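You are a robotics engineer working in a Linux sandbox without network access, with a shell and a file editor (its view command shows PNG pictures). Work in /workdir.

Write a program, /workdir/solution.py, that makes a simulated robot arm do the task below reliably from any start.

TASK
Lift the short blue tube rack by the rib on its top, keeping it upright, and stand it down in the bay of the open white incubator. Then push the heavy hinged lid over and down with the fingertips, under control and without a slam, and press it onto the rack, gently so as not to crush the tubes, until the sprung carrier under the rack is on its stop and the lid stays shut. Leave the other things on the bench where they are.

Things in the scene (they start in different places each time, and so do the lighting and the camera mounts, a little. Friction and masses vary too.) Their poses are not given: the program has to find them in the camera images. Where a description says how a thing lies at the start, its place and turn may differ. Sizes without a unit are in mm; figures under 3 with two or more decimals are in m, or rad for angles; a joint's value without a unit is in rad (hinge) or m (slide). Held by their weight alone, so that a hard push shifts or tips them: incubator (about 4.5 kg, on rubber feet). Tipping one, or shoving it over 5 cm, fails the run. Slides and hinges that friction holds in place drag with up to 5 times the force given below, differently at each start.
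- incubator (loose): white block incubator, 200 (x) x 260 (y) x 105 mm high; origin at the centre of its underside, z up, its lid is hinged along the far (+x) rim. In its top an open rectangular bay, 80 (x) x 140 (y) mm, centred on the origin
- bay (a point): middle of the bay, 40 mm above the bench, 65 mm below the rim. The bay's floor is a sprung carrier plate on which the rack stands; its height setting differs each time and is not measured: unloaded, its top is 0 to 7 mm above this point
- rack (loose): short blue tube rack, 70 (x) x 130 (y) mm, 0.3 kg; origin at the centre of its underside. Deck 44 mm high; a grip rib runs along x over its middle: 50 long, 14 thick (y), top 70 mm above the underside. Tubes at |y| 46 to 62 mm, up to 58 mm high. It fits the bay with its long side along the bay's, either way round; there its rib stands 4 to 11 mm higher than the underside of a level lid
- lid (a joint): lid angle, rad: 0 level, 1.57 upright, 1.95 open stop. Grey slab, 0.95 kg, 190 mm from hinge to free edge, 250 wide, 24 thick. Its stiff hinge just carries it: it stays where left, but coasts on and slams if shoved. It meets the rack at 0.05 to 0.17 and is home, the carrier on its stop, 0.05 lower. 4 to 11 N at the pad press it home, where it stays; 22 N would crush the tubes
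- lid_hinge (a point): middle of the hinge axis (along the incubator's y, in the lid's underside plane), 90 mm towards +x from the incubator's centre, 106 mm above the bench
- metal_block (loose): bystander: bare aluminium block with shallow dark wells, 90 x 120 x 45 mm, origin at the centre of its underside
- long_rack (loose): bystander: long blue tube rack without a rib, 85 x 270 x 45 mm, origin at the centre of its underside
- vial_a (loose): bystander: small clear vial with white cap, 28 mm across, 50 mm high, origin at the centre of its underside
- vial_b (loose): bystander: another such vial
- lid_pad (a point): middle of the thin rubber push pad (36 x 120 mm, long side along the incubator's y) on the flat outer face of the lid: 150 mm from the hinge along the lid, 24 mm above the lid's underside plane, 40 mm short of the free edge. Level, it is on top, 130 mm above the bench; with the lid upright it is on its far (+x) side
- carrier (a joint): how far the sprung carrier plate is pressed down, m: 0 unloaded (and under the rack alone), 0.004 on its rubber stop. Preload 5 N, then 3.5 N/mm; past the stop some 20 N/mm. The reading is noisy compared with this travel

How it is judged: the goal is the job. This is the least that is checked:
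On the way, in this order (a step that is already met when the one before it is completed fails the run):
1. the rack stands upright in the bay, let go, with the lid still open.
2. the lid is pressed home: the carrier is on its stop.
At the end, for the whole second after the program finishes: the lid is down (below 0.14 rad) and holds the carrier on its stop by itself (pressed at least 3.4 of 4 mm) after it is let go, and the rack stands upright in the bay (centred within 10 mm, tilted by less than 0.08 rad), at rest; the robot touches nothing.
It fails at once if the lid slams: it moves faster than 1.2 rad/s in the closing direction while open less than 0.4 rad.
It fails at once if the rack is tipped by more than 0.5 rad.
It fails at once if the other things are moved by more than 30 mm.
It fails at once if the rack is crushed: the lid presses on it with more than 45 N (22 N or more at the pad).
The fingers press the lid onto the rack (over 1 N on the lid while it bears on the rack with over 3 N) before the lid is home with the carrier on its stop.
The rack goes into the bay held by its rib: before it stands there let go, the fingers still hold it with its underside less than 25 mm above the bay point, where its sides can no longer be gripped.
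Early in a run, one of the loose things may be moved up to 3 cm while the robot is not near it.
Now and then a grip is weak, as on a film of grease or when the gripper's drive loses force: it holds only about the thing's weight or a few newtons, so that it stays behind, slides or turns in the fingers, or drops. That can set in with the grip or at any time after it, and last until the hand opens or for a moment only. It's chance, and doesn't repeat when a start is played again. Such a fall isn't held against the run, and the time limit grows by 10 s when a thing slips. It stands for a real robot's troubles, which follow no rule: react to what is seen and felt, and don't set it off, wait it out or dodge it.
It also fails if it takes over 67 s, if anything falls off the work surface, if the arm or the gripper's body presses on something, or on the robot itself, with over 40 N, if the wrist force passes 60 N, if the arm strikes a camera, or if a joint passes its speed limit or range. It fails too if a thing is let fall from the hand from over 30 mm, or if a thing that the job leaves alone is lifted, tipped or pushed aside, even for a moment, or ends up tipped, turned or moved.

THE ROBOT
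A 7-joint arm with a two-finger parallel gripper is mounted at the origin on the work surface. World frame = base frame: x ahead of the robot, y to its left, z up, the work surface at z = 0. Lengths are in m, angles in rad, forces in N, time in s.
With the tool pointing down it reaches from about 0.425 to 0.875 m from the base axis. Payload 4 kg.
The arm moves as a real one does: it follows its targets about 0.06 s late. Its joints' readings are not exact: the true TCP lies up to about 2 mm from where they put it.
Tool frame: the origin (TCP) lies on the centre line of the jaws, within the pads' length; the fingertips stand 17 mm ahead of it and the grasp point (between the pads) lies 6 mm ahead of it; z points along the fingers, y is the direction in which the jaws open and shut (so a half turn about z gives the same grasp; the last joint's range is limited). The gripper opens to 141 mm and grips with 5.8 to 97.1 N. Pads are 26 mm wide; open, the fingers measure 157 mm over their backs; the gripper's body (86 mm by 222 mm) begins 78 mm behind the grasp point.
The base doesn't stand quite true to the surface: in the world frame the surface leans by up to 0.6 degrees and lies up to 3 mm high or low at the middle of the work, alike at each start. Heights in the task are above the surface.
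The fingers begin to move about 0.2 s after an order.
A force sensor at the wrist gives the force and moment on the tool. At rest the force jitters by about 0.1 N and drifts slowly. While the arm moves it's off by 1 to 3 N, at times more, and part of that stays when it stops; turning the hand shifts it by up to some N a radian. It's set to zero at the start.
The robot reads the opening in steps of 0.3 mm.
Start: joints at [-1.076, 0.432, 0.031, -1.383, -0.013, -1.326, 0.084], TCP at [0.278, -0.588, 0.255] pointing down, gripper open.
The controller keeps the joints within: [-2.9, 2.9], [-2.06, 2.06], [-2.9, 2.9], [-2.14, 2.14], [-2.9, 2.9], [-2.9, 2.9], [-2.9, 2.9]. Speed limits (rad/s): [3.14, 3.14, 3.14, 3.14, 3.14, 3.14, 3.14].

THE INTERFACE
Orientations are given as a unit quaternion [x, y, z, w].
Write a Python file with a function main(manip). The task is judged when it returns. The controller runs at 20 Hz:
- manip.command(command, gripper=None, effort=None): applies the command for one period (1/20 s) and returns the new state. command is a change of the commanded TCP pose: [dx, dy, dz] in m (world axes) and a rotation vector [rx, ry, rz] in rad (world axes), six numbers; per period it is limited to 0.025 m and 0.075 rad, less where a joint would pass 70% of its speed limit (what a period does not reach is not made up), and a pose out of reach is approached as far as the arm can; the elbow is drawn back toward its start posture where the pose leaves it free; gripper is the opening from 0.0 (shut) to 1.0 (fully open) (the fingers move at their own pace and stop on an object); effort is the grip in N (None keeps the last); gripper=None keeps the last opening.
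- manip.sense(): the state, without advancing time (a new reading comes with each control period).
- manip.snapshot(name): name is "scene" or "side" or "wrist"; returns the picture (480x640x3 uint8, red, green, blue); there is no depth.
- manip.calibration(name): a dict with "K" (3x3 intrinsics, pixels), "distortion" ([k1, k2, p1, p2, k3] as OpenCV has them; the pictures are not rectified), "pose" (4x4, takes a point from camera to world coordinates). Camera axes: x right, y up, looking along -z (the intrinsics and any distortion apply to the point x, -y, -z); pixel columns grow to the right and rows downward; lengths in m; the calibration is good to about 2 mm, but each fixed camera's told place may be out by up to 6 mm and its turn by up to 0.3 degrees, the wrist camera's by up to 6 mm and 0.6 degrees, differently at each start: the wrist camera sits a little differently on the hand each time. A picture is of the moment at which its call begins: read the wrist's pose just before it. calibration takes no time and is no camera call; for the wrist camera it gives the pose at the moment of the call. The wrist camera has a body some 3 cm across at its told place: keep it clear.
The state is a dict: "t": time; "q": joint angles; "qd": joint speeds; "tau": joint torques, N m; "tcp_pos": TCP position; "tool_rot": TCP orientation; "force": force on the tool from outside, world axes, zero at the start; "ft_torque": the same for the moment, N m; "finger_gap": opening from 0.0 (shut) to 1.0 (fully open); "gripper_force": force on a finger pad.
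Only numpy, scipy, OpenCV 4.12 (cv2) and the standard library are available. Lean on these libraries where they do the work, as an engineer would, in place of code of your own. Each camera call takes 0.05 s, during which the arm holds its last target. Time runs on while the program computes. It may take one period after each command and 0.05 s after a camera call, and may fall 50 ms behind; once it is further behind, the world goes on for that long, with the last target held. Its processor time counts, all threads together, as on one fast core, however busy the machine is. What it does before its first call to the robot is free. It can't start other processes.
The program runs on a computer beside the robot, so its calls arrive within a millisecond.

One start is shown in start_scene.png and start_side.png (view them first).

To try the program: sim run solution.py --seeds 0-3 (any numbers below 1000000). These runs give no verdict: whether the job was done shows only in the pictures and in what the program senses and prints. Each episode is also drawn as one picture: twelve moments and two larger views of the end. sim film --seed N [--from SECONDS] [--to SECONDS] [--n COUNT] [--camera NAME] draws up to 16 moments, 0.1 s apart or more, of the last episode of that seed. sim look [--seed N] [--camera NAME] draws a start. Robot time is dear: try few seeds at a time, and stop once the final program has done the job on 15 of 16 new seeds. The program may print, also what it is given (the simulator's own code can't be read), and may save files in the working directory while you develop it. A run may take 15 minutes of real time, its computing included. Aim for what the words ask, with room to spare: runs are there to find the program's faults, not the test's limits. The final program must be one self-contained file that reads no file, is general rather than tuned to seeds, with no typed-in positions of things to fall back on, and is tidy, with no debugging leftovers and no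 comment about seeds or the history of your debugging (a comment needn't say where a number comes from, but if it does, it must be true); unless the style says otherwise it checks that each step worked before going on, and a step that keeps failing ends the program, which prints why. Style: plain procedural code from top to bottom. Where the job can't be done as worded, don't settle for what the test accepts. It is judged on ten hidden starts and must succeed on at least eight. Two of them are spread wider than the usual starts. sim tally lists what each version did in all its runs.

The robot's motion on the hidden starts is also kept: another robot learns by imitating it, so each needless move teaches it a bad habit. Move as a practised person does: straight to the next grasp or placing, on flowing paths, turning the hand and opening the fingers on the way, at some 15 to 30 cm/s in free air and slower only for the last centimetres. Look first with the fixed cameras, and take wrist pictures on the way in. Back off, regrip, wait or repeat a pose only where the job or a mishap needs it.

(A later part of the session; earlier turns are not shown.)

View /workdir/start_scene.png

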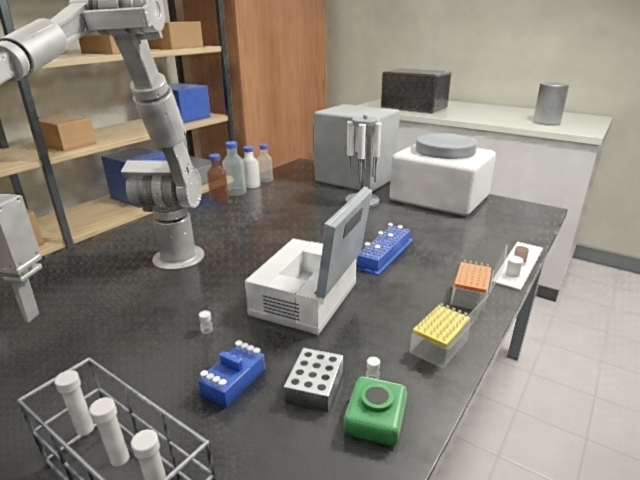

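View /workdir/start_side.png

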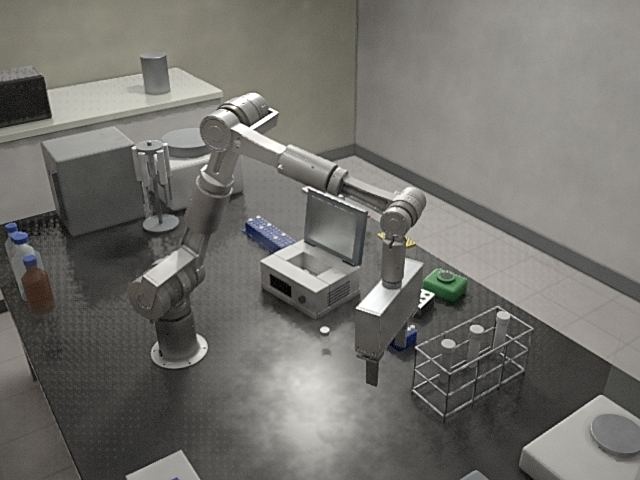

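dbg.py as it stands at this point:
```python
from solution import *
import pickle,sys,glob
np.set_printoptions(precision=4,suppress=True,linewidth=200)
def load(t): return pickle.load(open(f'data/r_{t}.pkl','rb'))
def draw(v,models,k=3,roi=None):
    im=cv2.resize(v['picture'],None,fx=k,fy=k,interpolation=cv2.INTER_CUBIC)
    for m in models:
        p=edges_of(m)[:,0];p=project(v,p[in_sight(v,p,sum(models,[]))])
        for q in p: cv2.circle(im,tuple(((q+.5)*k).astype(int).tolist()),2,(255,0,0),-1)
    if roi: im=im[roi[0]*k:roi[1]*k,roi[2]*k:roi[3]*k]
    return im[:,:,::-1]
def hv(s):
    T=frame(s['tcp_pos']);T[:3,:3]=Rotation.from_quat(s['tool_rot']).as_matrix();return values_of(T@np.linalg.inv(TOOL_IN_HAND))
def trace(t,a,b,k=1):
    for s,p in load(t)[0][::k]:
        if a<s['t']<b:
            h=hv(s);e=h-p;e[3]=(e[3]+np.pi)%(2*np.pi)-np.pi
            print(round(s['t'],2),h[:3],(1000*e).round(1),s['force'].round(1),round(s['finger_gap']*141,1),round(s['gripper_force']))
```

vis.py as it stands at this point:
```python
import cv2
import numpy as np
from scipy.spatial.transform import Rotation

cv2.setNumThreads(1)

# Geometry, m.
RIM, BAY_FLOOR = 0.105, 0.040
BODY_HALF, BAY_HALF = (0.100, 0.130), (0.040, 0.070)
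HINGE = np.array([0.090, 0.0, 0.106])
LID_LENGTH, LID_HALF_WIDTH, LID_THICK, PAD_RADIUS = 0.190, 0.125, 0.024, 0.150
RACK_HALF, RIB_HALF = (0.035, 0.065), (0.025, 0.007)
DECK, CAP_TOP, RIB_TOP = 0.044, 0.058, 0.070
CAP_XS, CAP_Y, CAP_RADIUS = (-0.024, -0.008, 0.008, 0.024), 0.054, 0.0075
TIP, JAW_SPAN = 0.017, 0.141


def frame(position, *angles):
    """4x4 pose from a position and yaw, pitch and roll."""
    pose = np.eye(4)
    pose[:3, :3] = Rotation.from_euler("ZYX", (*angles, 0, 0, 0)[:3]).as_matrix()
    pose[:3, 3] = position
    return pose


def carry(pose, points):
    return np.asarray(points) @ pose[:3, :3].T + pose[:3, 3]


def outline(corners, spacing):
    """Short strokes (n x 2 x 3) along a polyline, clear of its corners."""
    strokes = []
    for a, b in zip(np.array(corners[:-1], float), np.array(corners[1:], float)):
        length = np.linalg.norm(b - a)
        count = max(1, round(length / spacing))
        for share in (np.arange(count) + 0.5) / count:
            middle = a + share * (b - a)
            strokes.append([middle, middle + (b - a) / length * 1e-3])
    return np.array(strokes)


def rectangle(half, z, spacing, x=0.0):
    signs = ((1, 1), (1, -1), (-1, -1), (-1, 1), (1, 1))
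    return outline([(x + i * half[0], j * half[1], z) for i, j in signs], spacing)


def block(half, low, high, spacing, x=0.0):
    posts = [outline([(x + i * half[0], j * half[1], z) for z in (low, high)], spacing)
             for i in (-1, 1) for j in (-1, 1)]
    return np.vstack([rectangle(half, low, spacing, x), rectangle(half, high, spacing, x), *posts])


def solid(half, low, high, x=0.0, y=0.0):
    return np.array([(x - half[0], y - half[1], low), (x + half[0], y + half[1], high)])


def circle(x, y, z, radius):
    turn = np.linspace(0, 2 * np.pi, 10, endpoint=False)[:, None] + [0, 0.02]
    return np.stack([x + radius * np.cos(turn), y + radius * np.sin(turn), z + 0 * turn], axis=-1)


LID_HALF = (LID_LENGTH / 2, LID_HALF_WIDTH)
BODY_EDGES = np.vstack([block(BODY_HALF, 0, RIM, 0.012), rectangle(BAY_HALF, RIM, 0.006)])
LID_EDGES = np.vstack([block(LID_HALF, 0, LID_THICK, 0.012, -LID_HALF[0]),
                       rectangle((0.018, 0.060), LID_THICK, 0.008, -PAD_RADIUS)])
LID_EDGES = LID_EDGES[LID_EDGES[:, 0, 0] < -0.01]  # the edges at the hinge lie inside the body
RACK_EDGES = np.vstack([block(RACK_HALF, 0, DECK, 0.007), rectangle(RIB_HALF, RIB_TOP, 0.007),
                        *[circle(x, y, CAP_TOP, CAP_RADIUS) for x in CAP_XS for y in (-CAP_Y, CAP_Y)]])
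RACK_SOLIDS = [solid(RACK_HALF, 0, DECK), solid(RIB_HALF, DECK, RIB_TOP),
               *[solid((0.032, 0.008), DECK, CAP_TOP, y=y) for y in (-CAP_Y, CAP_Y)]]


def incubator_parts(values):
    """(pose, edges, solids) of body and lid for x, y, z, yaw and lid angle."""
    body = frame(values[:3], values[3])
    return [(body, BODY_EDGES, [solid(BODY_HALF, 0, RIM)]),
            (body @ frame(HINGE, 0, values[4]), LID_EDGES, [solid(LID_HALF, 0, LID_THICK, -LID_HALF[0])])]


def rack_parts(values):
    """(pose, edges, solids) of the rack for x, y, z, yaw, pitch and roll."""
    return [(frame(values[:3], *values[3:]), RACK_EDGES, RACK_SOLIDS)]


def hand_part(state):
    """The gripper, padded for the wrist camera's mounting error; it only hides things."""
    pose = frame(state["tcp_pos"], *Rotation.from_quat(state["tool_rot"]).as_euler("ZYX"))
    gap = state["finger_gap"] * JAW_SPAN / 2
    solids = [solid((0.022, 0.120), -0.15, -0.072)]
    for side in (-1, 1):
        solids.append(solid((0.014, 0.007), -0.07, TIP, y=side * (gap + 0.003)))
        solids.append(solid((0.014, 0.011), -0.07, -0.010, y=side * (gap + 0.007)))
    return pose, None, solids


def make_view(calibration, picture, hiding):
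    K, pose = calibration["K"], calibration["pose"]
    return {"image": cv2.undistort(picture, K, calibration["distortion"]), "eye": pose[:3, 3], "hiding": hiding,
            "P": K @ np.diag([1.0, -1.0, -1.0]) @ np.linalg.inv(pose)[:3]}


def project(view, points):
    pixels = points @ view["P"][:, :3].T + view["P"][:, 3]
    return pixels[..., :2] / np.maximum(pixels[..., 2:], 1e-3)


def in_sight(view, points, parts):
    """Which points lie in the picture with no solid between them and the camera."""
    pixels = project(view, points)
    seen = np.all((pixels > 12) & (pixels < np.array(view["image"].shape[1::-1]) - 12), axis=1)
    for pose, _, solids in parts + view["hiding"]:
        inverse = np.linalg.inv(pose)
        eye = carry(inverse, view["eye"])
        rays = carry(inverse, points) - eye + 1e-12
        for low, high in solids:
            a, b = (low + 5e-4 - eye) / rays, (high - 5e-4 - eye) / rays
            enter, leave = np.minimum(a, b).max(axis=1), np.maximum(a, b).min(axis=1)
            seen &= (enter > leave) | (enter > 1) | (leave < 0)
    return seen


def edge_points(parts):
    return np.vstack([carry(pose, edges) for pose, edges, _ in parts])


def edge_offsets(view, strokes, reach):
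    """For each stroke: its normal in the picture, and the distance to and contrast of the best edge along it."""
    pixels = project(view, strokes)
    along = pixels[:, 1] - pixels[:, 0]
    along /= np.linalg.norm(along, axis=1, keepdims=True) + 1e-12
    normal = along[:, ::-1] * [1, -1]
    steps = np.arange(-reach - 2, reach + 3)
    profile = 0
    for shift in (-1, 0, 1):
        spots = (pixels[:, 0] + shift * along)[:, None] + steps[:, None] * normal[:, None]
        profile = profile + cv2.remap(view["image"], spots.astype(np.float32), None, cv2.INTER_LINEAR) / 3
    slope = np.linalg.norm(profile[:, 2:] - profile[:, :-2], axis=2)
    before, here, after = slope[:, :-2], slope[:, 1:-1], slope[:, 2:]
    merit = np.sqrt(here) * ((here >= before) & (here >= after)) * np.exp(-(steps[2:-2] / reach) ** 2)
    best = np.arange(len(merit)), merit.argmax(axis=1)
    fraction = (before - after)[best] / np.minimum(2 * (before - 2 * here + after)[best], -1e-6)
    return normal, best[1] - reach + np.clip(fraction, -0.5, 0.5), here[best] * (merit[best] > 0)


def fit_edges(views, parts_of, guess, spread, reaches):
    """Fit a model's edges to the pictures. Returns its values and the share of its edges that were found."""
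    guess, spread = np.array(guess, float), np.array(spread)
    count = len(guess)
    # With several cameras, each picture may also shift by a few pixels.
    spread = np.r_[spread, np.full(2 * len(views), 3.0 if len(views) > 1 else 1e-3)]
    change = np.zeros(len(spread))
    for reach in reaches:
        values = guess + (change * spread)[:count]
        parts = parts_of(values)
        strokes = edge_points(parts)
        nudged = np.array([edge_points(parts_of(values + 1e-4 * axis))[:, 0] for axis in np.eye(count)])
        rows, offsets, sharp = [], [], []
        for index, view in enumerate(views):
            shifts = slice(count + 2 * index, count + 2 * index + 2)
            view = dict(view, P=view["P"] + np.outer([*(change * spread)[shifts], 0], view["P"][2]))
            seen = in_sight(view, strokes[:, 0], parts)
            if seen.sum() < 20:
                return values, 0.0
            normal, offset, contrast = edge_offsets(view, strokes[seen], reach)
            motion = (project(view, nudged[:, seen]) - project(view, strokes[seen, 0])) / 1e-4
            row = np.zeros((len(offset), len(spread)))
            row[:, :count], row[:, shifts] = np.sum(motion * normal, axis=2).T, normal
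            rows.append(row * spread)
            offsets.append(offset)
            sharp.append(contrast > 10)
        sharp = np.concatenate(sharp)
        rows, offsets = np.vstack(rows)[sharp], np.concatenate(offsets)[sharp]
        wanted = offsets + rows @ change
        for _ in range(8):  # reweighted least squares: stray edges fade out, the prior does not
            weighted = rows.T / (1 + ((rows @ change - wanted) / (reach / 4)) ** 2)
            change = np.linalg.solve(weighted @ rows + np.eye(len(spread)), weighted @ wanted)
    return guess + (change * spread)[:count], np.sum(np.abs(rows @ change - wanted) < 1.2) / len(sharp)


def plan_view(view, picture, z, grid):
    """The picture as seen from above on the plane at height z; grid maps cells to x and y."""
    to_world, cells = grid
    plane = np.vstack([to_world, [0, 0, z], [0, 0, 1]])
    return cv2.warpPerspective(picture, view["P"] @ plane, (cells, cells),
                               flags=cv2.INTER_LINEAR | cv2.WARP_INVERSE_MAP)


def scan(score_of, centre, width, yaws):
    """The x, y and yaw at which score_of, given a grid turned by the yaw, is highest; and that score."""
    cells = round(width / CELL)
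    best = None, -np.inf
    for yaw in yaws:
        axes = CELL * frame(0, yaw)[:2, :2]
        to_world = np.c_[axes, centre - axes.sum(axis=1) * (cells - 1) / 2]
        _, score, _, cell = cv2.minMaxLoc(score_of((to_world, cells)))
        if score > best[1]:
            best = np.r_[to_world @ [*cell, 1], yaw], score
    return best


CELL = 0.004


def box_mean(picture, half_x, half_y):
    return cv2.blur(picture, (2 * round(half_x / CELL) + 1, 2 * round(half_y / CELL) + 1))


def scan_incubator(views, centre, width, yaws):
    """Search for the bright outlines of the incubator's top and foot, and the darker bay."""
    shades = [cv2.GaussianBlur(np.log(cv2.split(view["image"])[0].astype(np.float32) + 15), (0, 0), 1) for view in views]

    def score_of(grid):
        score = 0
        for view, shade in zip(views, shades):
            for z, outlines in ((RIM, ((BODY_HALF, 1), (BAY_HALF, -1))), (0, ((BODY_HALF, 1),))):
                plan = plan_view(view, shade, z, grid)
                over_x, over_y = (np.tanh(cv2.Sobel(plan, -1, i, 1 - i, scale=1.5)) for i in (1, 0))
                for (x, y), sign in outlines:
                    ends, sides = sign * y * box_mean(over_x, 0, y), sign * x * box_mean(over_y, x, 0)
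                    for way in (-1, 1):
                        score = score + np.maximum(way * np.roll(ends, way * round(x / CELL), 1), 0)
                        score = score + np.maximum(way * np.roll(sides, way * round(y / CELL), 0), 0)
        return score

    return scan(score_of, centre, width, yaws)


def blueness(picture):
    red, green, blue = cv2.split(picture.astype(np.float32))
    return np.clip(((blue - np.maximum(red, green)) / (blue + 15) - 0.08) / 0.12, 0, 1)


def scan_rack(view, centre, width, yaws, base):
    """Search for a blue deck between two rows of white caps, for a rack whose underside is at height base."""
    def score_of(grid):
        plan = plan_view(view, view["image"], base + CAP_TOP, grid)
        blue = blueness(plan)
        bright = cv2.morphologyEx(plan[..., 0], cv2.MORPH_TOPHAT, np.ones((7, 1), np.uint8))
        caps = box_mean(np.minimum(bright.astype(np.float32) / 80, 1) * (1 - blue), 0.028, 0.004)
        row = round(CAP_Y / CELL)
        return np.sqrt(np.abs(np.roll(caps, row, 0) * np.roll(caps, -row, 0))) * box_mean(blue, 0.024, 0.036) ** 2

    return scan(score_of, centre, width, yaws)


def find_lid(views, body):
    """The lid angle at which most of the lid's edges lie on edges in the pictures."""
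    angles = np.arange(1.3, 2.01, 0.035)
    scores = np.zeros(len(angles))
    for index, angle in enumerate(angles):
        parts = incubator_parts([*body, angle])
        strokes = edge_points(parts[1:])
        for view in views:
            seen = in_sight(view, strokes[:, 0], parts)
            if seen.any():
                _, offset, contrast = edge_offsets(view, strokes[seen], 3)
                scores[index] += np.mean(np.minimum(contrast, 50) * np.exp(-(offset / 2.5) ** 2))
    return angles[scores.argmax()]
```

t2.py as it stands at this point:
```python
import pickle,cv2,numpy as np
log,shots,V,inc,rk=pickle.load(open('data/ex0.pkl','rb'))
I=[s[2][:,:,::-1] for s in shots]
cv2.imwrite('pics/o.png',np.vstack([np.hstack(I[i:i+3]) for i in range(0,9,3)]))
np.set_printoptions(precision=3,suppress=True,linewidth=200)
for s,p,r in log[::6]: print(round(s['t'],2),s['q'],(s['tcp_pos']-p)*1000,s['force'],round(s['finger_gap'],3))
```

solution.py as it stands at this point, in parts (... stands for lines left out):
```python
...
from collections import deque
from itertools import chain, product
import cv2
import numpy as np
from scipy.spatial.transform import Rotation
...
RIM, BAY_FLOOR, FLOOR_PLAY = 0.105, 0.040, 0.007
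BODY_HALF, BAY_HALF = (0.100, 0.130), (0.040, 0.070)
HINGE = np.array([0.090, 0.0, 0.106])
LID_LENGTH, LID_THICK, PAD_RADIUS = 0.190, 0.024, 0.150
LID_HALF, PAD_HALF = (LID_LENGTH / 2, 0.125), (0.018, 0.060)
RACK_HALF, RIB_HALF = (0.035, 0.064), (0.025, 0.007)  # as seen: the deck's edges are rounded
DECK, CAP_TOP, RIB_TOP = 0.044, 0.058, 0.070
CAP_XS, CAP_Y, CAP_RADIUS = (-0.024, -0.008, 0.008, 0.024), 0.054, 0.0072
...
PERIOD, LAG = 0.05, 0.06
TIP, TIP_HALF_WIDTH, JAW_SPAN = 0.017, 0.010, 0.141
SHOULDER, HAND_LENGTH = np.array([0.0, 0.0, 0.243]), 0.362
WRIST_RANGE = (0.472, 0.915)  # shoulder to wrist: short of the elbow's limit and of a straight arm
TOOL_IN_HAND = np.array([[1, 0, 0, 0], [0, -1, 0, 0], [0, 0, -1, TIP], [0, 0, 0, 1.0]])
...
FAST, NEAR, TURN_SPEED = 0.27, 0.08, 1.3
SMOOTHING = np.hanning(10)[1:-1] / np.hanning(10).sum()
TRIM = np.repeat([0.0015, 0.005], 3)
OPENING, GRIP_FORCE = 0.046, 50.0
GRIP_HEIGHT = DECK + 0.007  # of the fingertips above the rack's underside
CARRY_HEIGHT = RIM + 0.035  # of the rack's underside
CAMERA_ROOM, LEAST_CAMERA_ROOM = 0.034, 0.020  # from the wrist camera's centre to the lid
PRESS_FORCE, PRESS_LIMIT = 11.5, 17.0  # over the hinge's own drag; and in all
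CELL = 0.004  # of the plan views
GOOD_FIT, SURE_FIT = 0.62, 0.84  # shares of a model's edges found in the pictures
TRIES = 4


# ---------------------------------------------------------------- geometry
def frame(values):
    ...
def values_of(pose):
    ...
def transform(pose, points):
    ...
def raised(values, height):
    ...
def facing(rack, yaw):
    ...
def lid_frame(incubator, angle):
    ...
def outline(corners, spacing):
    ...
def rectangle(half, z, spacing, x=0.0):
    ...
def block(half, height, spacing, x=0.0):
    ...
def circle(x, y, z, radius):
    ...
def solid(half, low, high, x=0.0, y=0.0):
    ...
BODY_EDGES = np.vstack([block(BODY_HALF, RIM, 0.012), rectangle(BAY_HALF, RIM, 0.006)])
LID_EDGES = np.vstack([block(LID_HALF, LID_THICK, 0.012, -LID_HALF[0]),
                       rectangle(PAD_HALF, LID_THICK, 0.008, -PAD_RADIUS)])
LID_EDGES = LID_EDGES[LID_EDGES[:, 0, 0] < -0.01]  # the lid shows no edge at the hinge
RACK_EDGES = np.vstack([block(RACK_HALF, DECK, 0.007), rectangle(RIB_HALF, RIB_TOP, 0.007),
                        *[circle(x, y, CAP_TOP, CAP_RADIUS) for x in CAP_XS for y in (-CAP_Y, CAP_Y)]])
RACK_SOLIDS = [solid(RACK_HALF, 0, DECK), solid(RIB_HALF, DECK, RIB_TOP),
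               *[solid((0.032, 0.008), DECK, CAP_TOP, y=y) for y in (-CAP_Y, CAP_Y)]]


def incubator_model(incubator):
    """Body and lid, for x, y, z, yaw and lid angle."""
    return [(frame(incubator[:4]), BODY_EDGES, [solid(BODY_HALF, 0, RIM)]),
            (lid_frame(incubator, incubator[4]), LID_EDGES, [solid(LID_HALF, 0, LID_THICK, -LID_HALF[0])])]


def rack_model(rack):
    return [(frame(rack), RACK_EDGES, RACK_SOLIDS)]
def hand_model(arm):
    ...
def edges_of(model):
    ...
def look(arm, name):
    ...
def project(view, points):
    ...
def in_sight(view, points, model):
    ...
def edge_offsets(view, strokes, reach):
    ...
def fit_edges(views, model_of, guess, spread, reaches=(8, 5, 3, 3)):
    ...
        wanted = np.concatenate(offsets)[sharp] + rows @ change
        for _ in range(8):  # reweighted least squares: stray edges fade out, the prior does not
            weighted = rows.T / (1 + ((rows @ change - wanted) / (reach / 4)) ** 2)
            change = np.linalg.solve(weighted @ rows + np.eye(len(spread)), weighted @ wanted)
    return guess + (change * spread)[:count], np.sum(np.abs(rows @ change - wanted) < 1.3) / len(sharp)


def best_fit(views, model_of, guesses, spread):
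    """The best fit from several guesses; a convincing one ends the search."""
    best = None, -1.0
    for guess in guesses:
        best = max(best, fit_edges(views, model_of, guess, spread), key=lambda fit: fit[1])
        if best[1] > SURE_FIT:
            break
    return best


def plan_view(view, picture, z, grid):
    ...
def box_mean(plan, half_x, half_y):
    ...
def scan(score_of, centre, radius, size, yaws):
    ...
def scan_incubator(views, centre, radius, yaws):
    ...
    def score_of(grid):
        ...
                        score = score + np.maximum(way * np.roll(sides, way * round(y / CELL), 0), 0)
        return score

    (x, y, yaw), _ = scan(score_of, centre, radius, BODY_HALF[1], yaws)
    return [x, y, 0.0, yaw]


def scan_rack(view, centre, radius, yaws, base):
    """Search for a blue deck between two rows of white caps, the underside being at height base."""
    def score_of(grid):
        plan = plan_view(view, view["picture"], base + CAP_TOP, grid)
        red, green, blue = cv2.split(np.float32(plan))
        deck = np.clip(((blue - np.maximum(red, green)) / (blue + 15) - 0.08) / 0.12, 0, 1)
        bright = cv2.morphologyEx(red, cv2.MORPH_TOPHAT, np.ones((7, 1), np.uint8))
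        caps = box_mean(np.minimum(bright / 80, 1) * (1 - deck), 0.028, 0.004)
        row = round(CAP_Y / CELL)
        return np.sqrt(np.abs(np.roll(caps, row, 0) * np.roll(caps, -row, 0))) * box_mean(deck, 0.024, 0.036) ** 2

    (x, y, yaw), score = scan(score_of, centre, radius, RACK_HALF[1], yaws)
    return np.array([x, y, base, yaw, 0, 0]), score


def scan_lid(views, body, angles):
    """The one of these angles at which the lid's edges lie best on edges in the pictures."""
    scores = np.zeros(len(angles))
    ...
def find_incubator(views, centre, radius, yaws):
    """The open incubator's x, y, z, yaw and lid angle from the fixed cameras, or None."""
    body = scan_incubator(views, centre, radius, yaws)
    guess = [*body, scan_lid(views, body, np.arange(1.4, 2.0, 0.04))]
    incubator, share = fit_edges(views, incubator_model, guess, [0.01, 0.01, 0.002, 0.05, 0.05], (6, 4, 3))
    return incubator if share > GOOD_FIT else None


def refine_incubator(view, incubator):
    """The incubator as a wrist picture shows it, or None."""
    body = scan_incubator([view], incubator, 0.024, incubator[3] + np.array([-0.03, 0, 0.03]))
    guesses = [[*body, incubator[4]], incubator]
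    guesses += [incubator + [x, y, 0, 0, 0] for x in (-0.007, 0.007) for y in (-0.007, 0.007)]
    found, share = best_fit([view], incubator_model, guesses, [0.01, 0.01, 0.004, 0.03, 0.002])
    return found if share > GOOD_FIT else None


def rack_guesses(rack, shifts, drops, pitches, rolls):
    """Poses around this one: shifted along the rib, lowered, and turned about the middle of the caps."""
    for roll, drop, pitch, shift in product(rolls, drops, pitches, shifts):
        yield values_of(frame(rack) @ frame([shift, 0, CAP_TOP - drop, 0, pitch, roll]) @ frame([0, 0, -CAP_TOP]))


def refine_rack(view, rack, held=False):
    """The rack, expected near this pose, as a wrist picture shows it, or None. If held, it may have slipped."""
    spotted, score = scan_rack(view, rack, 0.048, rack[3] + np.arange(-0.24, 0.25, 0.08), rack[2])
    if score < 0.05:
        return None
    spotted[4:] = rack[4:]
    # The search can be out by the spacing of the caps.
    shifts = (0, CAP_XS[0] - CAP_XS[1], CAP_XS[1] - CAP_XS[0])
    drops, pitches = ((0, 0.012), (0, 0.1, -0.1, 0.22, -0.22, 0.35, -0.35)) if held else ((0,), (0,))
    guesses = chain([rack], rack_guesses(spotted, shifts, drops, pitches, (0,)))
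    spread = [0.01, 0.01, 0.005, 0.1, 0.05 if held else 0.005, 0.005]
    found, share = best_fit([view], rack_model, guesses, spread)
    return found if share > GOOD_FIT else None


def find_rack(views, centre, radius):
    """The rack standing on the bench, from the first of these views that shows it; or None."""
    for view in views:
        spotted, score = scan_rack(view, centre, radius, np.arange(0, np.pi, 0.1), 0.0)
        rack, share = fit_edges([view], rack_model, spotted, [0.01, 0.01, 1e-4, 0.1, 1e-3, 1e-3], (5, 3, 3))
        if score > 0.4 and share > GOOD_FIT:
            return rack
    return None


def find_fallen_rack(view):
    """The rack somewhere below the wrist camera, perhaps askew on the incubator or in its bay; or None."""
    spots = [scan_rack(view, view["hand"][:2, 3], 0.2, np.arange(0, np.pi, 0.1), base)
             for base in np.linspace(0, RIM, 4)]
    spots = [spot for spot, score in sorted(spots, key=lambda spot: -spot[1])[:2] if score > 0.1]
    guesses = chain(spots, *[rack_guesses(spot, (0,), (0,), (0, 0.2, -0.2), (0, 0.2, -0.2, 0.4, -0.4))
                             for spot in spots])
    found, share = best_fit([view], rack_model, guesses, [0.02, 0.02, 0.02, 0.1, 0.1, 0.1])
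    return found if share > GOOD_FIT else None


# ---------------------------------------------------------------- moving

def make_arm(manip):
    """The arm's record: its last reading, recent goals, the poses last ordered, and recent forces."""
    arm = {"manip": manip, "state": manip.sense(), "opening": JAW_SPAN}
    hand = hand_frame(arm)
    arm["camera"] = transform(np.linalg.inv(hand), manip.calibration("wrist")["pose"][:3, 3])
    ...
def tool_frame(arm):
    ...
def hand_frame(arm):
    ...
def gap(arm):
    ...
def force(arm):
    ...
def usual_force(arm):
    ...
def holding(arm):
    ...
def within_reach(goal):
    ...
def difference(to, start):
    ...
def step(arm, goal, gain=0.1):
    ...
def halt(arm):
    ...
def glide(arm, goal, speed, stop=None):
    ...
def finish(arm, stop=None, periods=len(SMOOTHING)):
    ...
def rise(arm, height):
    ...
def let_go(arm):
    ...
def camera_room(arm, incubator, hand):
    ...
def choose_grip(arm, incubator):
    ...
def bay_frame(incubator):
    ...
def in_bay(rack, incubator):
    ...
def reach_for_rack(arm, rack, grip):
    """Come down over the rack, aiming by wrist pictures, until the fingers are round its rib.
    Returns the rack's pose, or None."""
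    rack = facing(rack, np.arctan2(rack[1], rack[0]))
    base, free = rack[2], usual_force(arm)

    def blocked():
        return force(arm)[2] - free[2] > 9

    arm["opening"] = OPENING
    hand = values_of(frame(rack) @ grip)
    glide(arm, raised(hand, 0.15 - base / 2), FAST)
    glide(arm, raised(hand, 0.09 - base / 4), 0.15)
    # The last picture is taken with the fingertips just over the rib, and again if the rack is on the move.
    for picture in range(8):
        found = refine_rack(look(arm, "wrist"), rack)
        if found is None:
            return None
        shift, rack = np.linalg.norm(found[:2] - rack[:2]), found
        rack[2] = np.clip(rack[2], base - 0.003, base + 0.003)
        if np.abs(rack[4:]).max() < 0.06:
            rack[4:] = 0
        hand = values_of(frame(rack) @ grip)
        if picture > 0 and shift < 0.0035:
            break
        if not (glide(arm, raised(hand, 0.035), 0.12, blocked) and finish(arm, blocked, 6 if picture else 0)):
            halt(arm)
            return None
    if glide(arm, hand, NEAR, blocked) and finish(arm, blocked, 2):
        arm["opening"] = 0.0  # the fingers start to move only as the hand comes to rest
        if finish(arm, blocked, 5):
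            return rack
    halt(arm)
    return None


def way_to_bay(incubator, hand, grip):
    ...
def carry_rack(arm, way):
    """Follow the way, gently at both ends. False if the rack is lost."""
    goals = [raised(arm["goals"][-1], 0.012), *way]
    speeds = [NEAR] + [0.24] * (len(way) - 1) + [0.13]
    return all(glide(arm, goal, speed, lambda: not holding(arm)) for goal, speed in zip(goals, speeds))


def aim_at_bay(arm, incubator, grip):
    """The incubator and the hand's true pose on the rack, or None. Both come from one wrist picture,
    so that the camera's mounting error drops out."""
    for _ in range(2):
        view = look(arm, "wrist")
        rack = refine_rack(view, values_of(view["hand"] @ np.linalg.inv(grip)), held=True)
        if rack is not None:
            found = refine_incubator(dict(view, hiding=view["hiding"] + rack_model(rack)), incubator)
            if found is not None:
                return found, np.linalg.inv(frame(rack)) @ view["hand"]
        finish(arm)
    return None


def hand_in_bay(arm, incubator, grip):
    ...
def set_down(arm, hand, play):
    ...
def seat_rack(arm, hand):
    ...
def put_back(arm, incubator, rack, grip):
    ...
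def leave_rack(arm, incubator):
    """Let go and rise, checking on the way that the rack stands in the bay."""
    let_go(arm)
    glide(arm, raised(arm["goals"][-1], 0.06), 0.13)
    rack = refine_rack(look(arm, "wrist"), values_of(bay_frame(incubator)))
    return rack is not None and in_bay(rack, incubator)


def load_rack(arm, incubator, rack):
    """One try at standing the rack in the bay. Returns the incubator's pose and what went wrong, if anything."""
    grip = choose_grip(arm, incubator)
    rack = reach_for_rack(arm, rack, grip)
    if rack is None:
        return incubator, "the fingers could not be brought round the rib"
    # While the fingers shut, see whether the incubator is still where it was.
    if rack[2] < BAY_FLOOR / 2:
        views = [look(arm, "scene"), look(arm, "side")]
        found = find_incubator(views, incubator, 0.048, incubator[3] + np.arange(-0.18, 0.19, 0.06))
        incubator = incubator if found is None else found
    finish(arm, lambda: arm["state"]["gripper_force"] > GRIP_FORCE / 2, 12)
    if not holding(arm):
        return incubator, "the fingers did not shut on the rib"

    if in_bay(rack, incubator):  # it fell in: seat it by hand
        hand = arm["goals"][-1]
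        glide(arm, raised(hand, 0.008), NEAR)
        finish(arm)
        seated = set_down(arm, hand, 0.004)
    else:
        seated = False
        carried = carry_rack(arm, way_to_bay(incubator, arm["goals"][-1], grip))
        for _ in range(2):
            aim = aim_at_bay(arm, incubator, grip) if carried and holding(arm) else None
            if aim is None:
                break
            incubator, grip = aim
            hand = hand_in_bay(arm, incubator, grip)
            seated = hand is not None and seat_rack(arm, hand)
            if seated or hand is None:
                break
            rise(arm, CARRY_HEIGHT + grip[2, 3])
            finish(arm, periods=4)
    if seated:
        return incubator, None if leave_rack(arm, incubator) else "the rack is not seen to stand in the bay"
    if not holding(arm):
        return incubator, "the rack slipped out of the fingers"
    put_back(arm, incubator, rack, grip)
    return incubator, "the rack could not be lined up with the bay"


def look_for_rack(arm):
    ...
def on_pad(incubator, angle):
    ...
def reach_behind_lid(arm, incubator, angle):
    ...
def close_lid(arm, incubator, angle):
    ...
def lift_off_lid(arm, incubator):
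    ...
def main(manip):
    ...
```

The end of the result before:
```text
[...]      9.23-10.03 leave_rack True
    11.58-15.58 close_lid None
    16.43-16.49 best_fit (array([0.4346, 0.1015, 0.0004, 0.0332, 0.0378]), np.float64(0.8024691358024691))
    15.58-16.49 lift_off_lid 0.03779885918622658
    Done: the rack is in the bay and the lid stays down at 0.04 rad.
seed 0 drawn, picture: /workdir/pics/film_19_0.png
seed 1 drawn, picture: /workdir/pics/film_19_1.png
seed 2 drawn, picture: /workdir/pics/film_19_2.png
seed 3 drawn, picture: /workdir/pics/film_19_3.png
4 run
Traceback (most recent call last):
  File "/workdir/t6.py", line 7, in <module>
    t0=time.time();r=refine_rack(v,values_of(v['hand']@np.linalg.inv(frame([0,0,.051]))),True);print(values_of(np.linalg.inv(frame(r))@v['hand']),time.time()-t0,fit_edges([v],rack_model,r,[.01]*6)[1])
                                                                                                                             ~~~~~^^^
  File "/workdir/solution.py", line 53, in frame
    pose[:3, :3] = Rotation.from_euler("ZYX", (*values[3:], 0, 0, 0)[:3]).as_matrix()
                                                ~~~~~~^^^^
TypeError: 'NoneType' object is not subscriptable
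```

```bash
cd /workdir; cat > ed.py <<'E'
s=open('solution.py').read()
def rep(a,b):
    global s
    assert s.count(a)==1,a
    s=s.replace(a,b)
def between(a,b,new):
    global s
    i=s.index(a);j=s.index(b,i) if b else len(s);s=s[:i]+new+s[j:]
def save(): open('solution.py','w').write(s)
E
python3 - <<'E'
from ed import *
rep('''

def incubator_model''','''# Spots on the rack that look blue, and spots on its caps and around it that do not.
BLUE_SPOTS = np.vstack([rectangle((0.032, 0.043), DECK, 0.008)[:, 0], rectangle((0.032, 0.060), 0.002, 0.012)[:, 0],
                        [(x, y, DECK) for x in (-0.02, 0, 0.02) for y in (-0.03, 0, 0.03)]])
OTHER_SPOTS = np.vstack([*[circle(x, y, CAP_TOP, 0.005)[::2, 0] for x in CAP_XS for y in (-CAP_Y, CAP_Y)],
                         *[rectangle((0.039, 0.069), z, 0.012)[:, 0] for z in (0, DECK)]])


def incubator_model''')
rep('''def best_fit(views, model_of, guesses, spread):
    """The best fit from several guesses; a convincing one ends the search."""''','''def best_fit(views, model_of, guesses, spread, enough=SURE_FIT):
    """The best fit from several guesses; one that is good enough ends the search."""''')
rep("best[1] > SURE_FIT","best[1] > enough")
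rep('''        red, green, blue = cv2.split(np.float32(plan))
        deck = np.clip(((blue - np.maximum(red, green)) / (blue + 15) - 0.08) / 0.12, 0, 1)
        bright = cv2.morphologyEx(red, cv2''','''        deck = blueness(plan)
        bright = cv2.morphologyEx(np.float32(plan[..., 0]), cv2''')
rep('''def scan_rack(view, centre, radius, yaws, base):
    """Search for a blue deck between two rows of white caps, the underside being at height base."""''','''def blueness(picture):
    red, green, blue = cv2.split(np.float32(picture))
    return np.clip(((blue - np.maximum(red, green)) / (blue + 15) - 0.08) / 0.12, 0, 1)


def scan_rack(view, centre, radius):
    """Search the bench for a blue deck between two rows of white caps."""''')
rep("base + CAP_TOP, grid","CAP_TOP, grid")
rep('''RACK_HALF[1], yaws)
    return np.array([x, y, base, yaw, 0, 0]), score''','''RACK_HALF[1], np.arange(0, np.pi, 0.1))
    return np.array([x, y, 0, yaw, 0, 0]), score''')
rep("scan_rack(view, centre, radius, np.arange(0, np.pi, 0.1), 0.0)","scan_rack(view, centre, radius)")
between("def refine_incubator","def find_rack",'''def refine_incubator(view, incubator):
    """The incubator as a wrist picture shows it, or None."""
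    guesses = chain(([*scan_incubator([view], incubator, radius, incubator[3] + np.array(turns)), incubator[4]]
                     for radius, turns in ((0.02, (-0.03, 0, 0.03)), (0.048, np.arange(-0.15, 0.16, 0.05)))),
                    (incubator + [x, y, 0, 0, 0] for x, y in product((0, -0.008, 0.008), repeat=2)))
    found, share = best_fit([view], incubator_model, guesses, [0.01, 0.01, 0.004, 0.03, 0.002], 0.72)
    return found if share > GOOD_FIT else None


def blue_map(view):
    """+1 where the picture is blue, -1 where it is not, and 0 where the hand is in the way."""
    blue = 2 * blueness(view["picture"]) - 1
    for pose, _, solids in view["hiding"]:
        for box in solids:
            corners = project(view, transform(pose, list(product(*box.T))))
            cv2.fillConvexPoly(blue, cv2.convexHull(np.int32(corners)), 0)
    return cv2.GaussianBlur(blue, (0, 0), 2)


def match_colours(view, blue, rack, spread, random):
    """The pose around this one that best explains where the picture is blue: a narrowing random search."""
    pivot = frame([0, 0, CAP_TOP])
    centre = frame(rack) @ pivot
    local = dict(view, P=np.float32(view["P"] @ centre))
    spots = np.float32(np.vstack([BLUE_SPOTS, OTHER_SPOTS]) - pivot[:3, 3])
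    signs = np.repeat([1, -1], [len(BLUE_SPOTS), len(OTHER_SPOTS)])
    best = np.zeros((1, 6))
    for scale in (1, 0.5, 0.25, 0.15, 0.08):
        moves = np.vstack([best, random.choice(best, 300) + scale * random.normal(0, spread, (300, 6))])
        turns = np.float32(Rotation.from_euler("ZYX", moves[:, 3:]).as_matrix())
        pixels = project(local, spots @ turns.transpose(0, 2, 1) + np.float32(moves[:, None, :3]))
        scores = cv2.remap(blue, np.float32(pixels), None, cv2.INTER_LINEAR) @ signs
        best = moves[np.argsort(-scores)[:8]]
    return values_of(centre @ frame(best[0]) @ np.linalg.inv(pivot))


def refine_rack(view, expected, spread):
    """The rack as a wrist picture shows it, within about spread of one of the expected poses; or None."""
    blue, random = blue_map(view), np.random.default_rng(0)
    guesses = (match_colours(view, blue, rack, spread, random) for rack in expected * 4)
    found, share = best_fit([view], rack_model, guesses, np.clip(spread, 0.004, 0.05))
    return found if share > GOOD_FIT else None


''')
between("def find_fallen_rack","# ---------------------------------------------------------------- moving",'''def find_fallen_rack(view):
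    """The rack somewhere below the wrist camera, perhaps askew on the incubator or in its bay; or None."""
    patches, _ = cv2.findContours(np.uint8(blue_map(view) > 0.3), cv2.RETR_EXTERNAL, cv2.CHAIN_APPROX_SIMPLE)
    expected = []
    for patch, base in product(patches, (0, BAY_FLOOR, 0.075, RIM)):
        to_plane = np.linalg.inv(view["P"] @ [[1, 0, 0], [0, 1, 0], [0, 0, base + DECK], [0, 0, 1]])
        (x, y), sides, degrees = cv2.minAreaRect(cv2.perspectiveTransform(np.float32(patch), to_plane))
        if 0.05 < min(sides) < 0.11 and 0.10 < max(sides) < 0.17:
            expected.append([x, y, base, np.radians(degrees + 90 * (sides[0] > sides[1])), 0, 0])
    return refine_rack(view, expected, [0.01, 0.01, 0.015, 0.1, 0.15, 0.2])


''')
rep('refine_rack(look(arm, "wrist"), rack)','refine_rack(look(arm, "wrist"), [rack], [0.018, 0.018, 0.003, 0.1, 0.01, 0.01])')
rep('''        rack = refine_rack(view, values_of(view["hand"] @ np.linalg.inv(grip)), held=True)
''','''        expected = values_of(view["hand"] @ np.linalg.inv(grip))
        rack = refine_rack(view, [expected], [0.008, 0.004, 0.007, 0.01, 0.15, 0.005])  # it may have slipped
''')
rep('refine_rack(look(arm, "wrist"), values_of(bay_frame(incubator)))','refine_rack(look(arm, "wrist"), [values_of(bay_frame(incubator))], [0.004] * 3 + [0.03] * 3)')
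rep("PRESS_LIMIT = 11.5, 17.0","PRESS_LIMIT = 12.5, 17.0")
save()
E
cat > t7.py <<'E'
from dbg import *
import time,solution
rng=np.random.default_rng(1);o=[]
for t in sys.argv[1:]:
    L,S,E=load(t)
    W=[(ts,v) for n,ts,v in S if n=='wrist']
    R=[(S[i-1][2],r[0]) for n,t0,t1,i,r in E if n=='best_fit' and r[0] is not None and len(r[0])==6]
    for k,(v,r) in enumerate(R):
        sp=[[.018,.018,.003,.1,.01,.01]]*2+[[.008,.004,.007,.01,.15,.005],[.004]*3+[.03]*3];sp=sp[min(k,3)]
        er=[];t0=time.time()
        for j in range(15):
            g=values_of(frame(r)@frame([0,0,.058])@frame(rng.uniform(-1.8,1.8,6)*sp)@frame([0,0,-.058]))
            f=refine_rack(v,[g],sp);er.append(np.full(6,9) if f is None else values_of(np.linalg.inv(frame(r))@frame(f)))
        er=abs(np.array(er));print(t,k,'bad',(er[:,:3].max(1)>.004).sum(),np.median(er,0),er.max(0),round((time.time()-t0)/15,3))
        if k in(0,3):
            t0=time.time();f=find_fallen_rack(v);print('   fallen',None if f is None else values_of(np.linalg.inv(frame(r))@frame(facing(f,r[3]))),time.time()-t0)
        if k==2:
            inc=[x[4][0] for x in E if x[0]=='aim_at_bay'][0];vv=dict(v,hiding=v['hiding']+rack_model(r));er=[];t0=time.time()
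            for j in range(20):
                f=refine_incubator(vv,inc+rng.uniform(-1,1,5)*[.035,.035,.004,.06,.01]);er.append(np.full(5,9) if f is None else f-inc)
            er=abs(np.array(er));print('   inc bad',(er[:,:2].max(1)>.002).sum(),er.max(0),(time.time()-t0)/20)
            o.append(draw(v,[rack_model(r),incubator_model(inc)],2,(0,360,0,640)))
        if k==3: o.append(draw(v,[rack_model(r)],2,(0,360,0,640)))
cv2.imwrite('pics/o.png',np.vstack([np.hstack(o[i:i+2]) for i in (0,4)]))
for t in sys.argv[1:]:
    L,S,E=load(t);t1=[x[2] for x in E if x[0]=='close_lid'][0]
    print(t,' '.join(f"{hv(s)[2]*1e3:.1f}:{s['force'][2]:.1f}" for s,p in L if t1-1.5<s['t']<t1+.3))
E
OMP_NUM_THREADS=1 python3 t7.py 83c83 144fa db540 3f791
```

View /workdir/pics/o.png

```text
83c83 0 bad 0 [0.0007 0.0005 0.0002 0.0013 0.0151 0.0113] [0.0016 0.001  0.0009 0.0041 0.0347 0.0236] 0.044
   fallen [ 0.0002  0.0006  0.0002 -0.0019  0.0029  0.0147] 0.07913374900817871
83c83 1 bad 0 [0.0002 0.0005 0.0003 0.0022 0.0075 0.0137] [0.0003 0.0007 0.0005 0.003  0.0101 0.0194] 0.054
83c83 2 bad 0 [0.     0.0001 0.     0.0008 0.0006 0.0028] [0.0001 0.0004 0.     0.0025 0.0013 0.008 ] 0.027
   inc bad 15 [9. 9. 9. 9. 9.] 0.06710656881332397
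83c83 3 bad 15 [0.0056 0.0012 0.0009 0.0002 0.0953 0.0218] [0.0057 0.0017 0.0011 0.0013 0.0982 0.0298] 0.073
   fallen [-0.0057  0.0012  0.0009 -0.      0.096   0.0212] 0.2127981185913086
144fa 0 bad 0 [0.0001 0.0005 0.0005 0.0013 0.0075 0.0129] [0.0003 0.001  0.001  0.0027 0.015  0.0183] 0.023
   fallen [-0.0001 -0.0004  0.0007 -0.0027  0.0132 -0.0063] 0.02790379524230957
144fa 1 bad 0 [0.0006 0.0002 0.0003 0.0008 0.0096 0.0054] [0.0013 0.0009 0.0006 0.0047 0.0281 0.0199] 0.028
144fa 2 bad 0 [0.     0.0002 0.0001 0.002  0.001  0.005 ] [0.0001 0.0009 0.0003 0.0051 0.0016 0.0206] 0.024
   inc bad 19 [9. 9. 9. 9. 9.] 0.07750110626220703
144fa 3 bad 15 [0.0048 0.0004 0.0011 0.0029 0.0821 0.0083] [0.0048 0.0009 0.0013 0.004  0.0831 0.0174] 0.079
   fallen [-0.0048  0.0004  0.0011 -0.0022  0.0838  0.0088] 0.2373359203338623
db540 0 bad 0 [0.0001 0.0005 0.0003 0.0012 0.0055 0.0085] [0.0002 0.0012 0.0008 0.0033 0.0087 0.024 ] 0.021
   fallen [-0.0001 -0.0007  0.0003  0.0018  0.0071 -0.0146] 0.022680044174194336
db540 1 bad 0 [0.     0.0005 0.0001 0.0023 0.0034 0.011 ] [0.0001 0.0008 0.0004 0.0039 0.0068 0.0176] 0.023
db540 2 bad 15 [0.009  0.0002 0.0012 0.0016 0.1543 0.0051] [9. 9. 9. 9. 9. 9.] 0.072
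   inc bad 16 [9. 9. 9. 9. 9.] 0.07940070629119873
db540 3 bad 14 [0.0077 0.0006 0.0018 0.0018 0.1381 0.0112] [0.0077 0.0009 0.002  0.0026 0.1394 0.017 ] 0.073
   fallen [-0.0102 -0.0071 -0.0113 -0.0041  0.1708 -0.0972] 0.27648210525512695
3f791 0 bad 0 [0.0004 0.0008 0.0002 0.0021 0.009  0.0173] [0.0024 0.0022 0.0008 0.007  0.0442 0.0444] 0.074
   fallen [-0.0024  0.0028  0.0012 -0.0062  0.0498  0.0548] 0.2334306240081787
3f791 1 bad 0 [0.0001 0.0003 0.0001 0.0012 0.0058 0.0086] [0.001  0.0007 0.0007 0.0029 0.0242 0.0163] 0.05
3f791 2 bad 15 [0.0055 0.0004 0.0017 0.0018 0.1188 0.0054] [0.0056 0.0011 0.0025 0.0029 0.1209 0.0153] 0.081
   inc bad 15 [9. 9. 9. 9. 9.] 0.07484445571899415
3f791 3 bad 14 [0.0047 0.0012 0.0014 0.0033 0.0871 0.0229] [0.0047 0.0019 0.0017 0.0042 0.0882 0.0368] 0.082
   fallen [-0.0046  0.0016  0.0017 -0.0035  0.0864  0.0306] 0.2465522289276123
83c83 194.4:1.8 191.2:1.0 188.3:0.8 185.6:1.3 183.3:0.8 181.1:1.3 179.1:1.0 177.2:1.9 175.5:1.2 173.8:1.4 172.2:1.4 170.8:1.7 169.4:1.6 168.1:1.5 166.5:1.4 164.9:1.3 163.2:1.6 161.5:1.6 159.8:1.6 158.2:1.3 156.6:2.0 155.2:3.1 153.7:3.9 152.3:5.5 150.9:5.7 149.5:6.8 148.3:7.7 147.3:10.2 146.8:12.3 146.3:13.5 146.1:14.1 146.0:13.5 146.1:13.4 146.1:13.2 146.2:3.4 147.3:-2.2
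144fa 179.0:1.0 177.3:1.1 175.6:1.4 174.0:0.8 172.5:1.2 171.1:1.3 169.5:1.3 167.8:0.8 166.2:1.0 164.6:0.6 163.0:0.9 161.4:0.4 159.9:0.7 158.3:1.1 156.8:0.7 155.3:0.5 153.8:1.2 152.3:0.7 150.8:1.6 149.4:0.8 148.0:2.5 146.7:3.4 145.5:4.5 144.2:5.0 143.0:6.0 141.9:7.1 140.9:7.8 140.0:9.2 139.5:11.5 139.2:12.8 138.9:13.4 138.9:12.8 138.9:12.7 138.9:12.5 139.3:-0.1
db540 186.8:0.8 184.3:1.1 181.9:0.5 179.8:0.8 177.8:0.5 175.9:0.8 174.2:0.9 172.5:0.9 170.9:0.5 169.4:1.1 168.0:0.9 166.7:0.1 165.5:1.1 164.1:1.1 162.4:0.9 160.7:0.6 159.0:0.8 157.3:1.2 155.6:0.6 154.1:1.8 152.6:2.8 151.1:3.4 149.7:4.5 148.3:5.2 147.1:6.4 146.0:7.6 145.0:8.1 144.3:10.4 143.9:11.7 143.6:12.7 143.4:13.2 143.4:13.2 143.4:12.8 143.4:12.6 143.5:5.3
3f791 176.4:0.9 174.8:0.9 173.3:0.6 171.9:0.9 170.4:1.4 168.8:1.2 167.2:1.1 165.6:0.6 163.9:0.9 162.3:1.1 160.7:1.0 159.2:1.0 157.7:1.3 156.1:0.8 154.6:1.1 153.1:1.2 151.6:1.3 150.1:1.1 148.7:1.2 147.5:3.3 146.2:4.3 145.0:5.5 143.8:5.7 142.7:6.8 141.7:7.4 140.8:8.4 140.2:8.9 139.8:10.9 139.5:11.8 139.3:12.6 139.2:13.2 139.2:12.6 139.2:12.5 139.2:12.6 139.4:0.0
```

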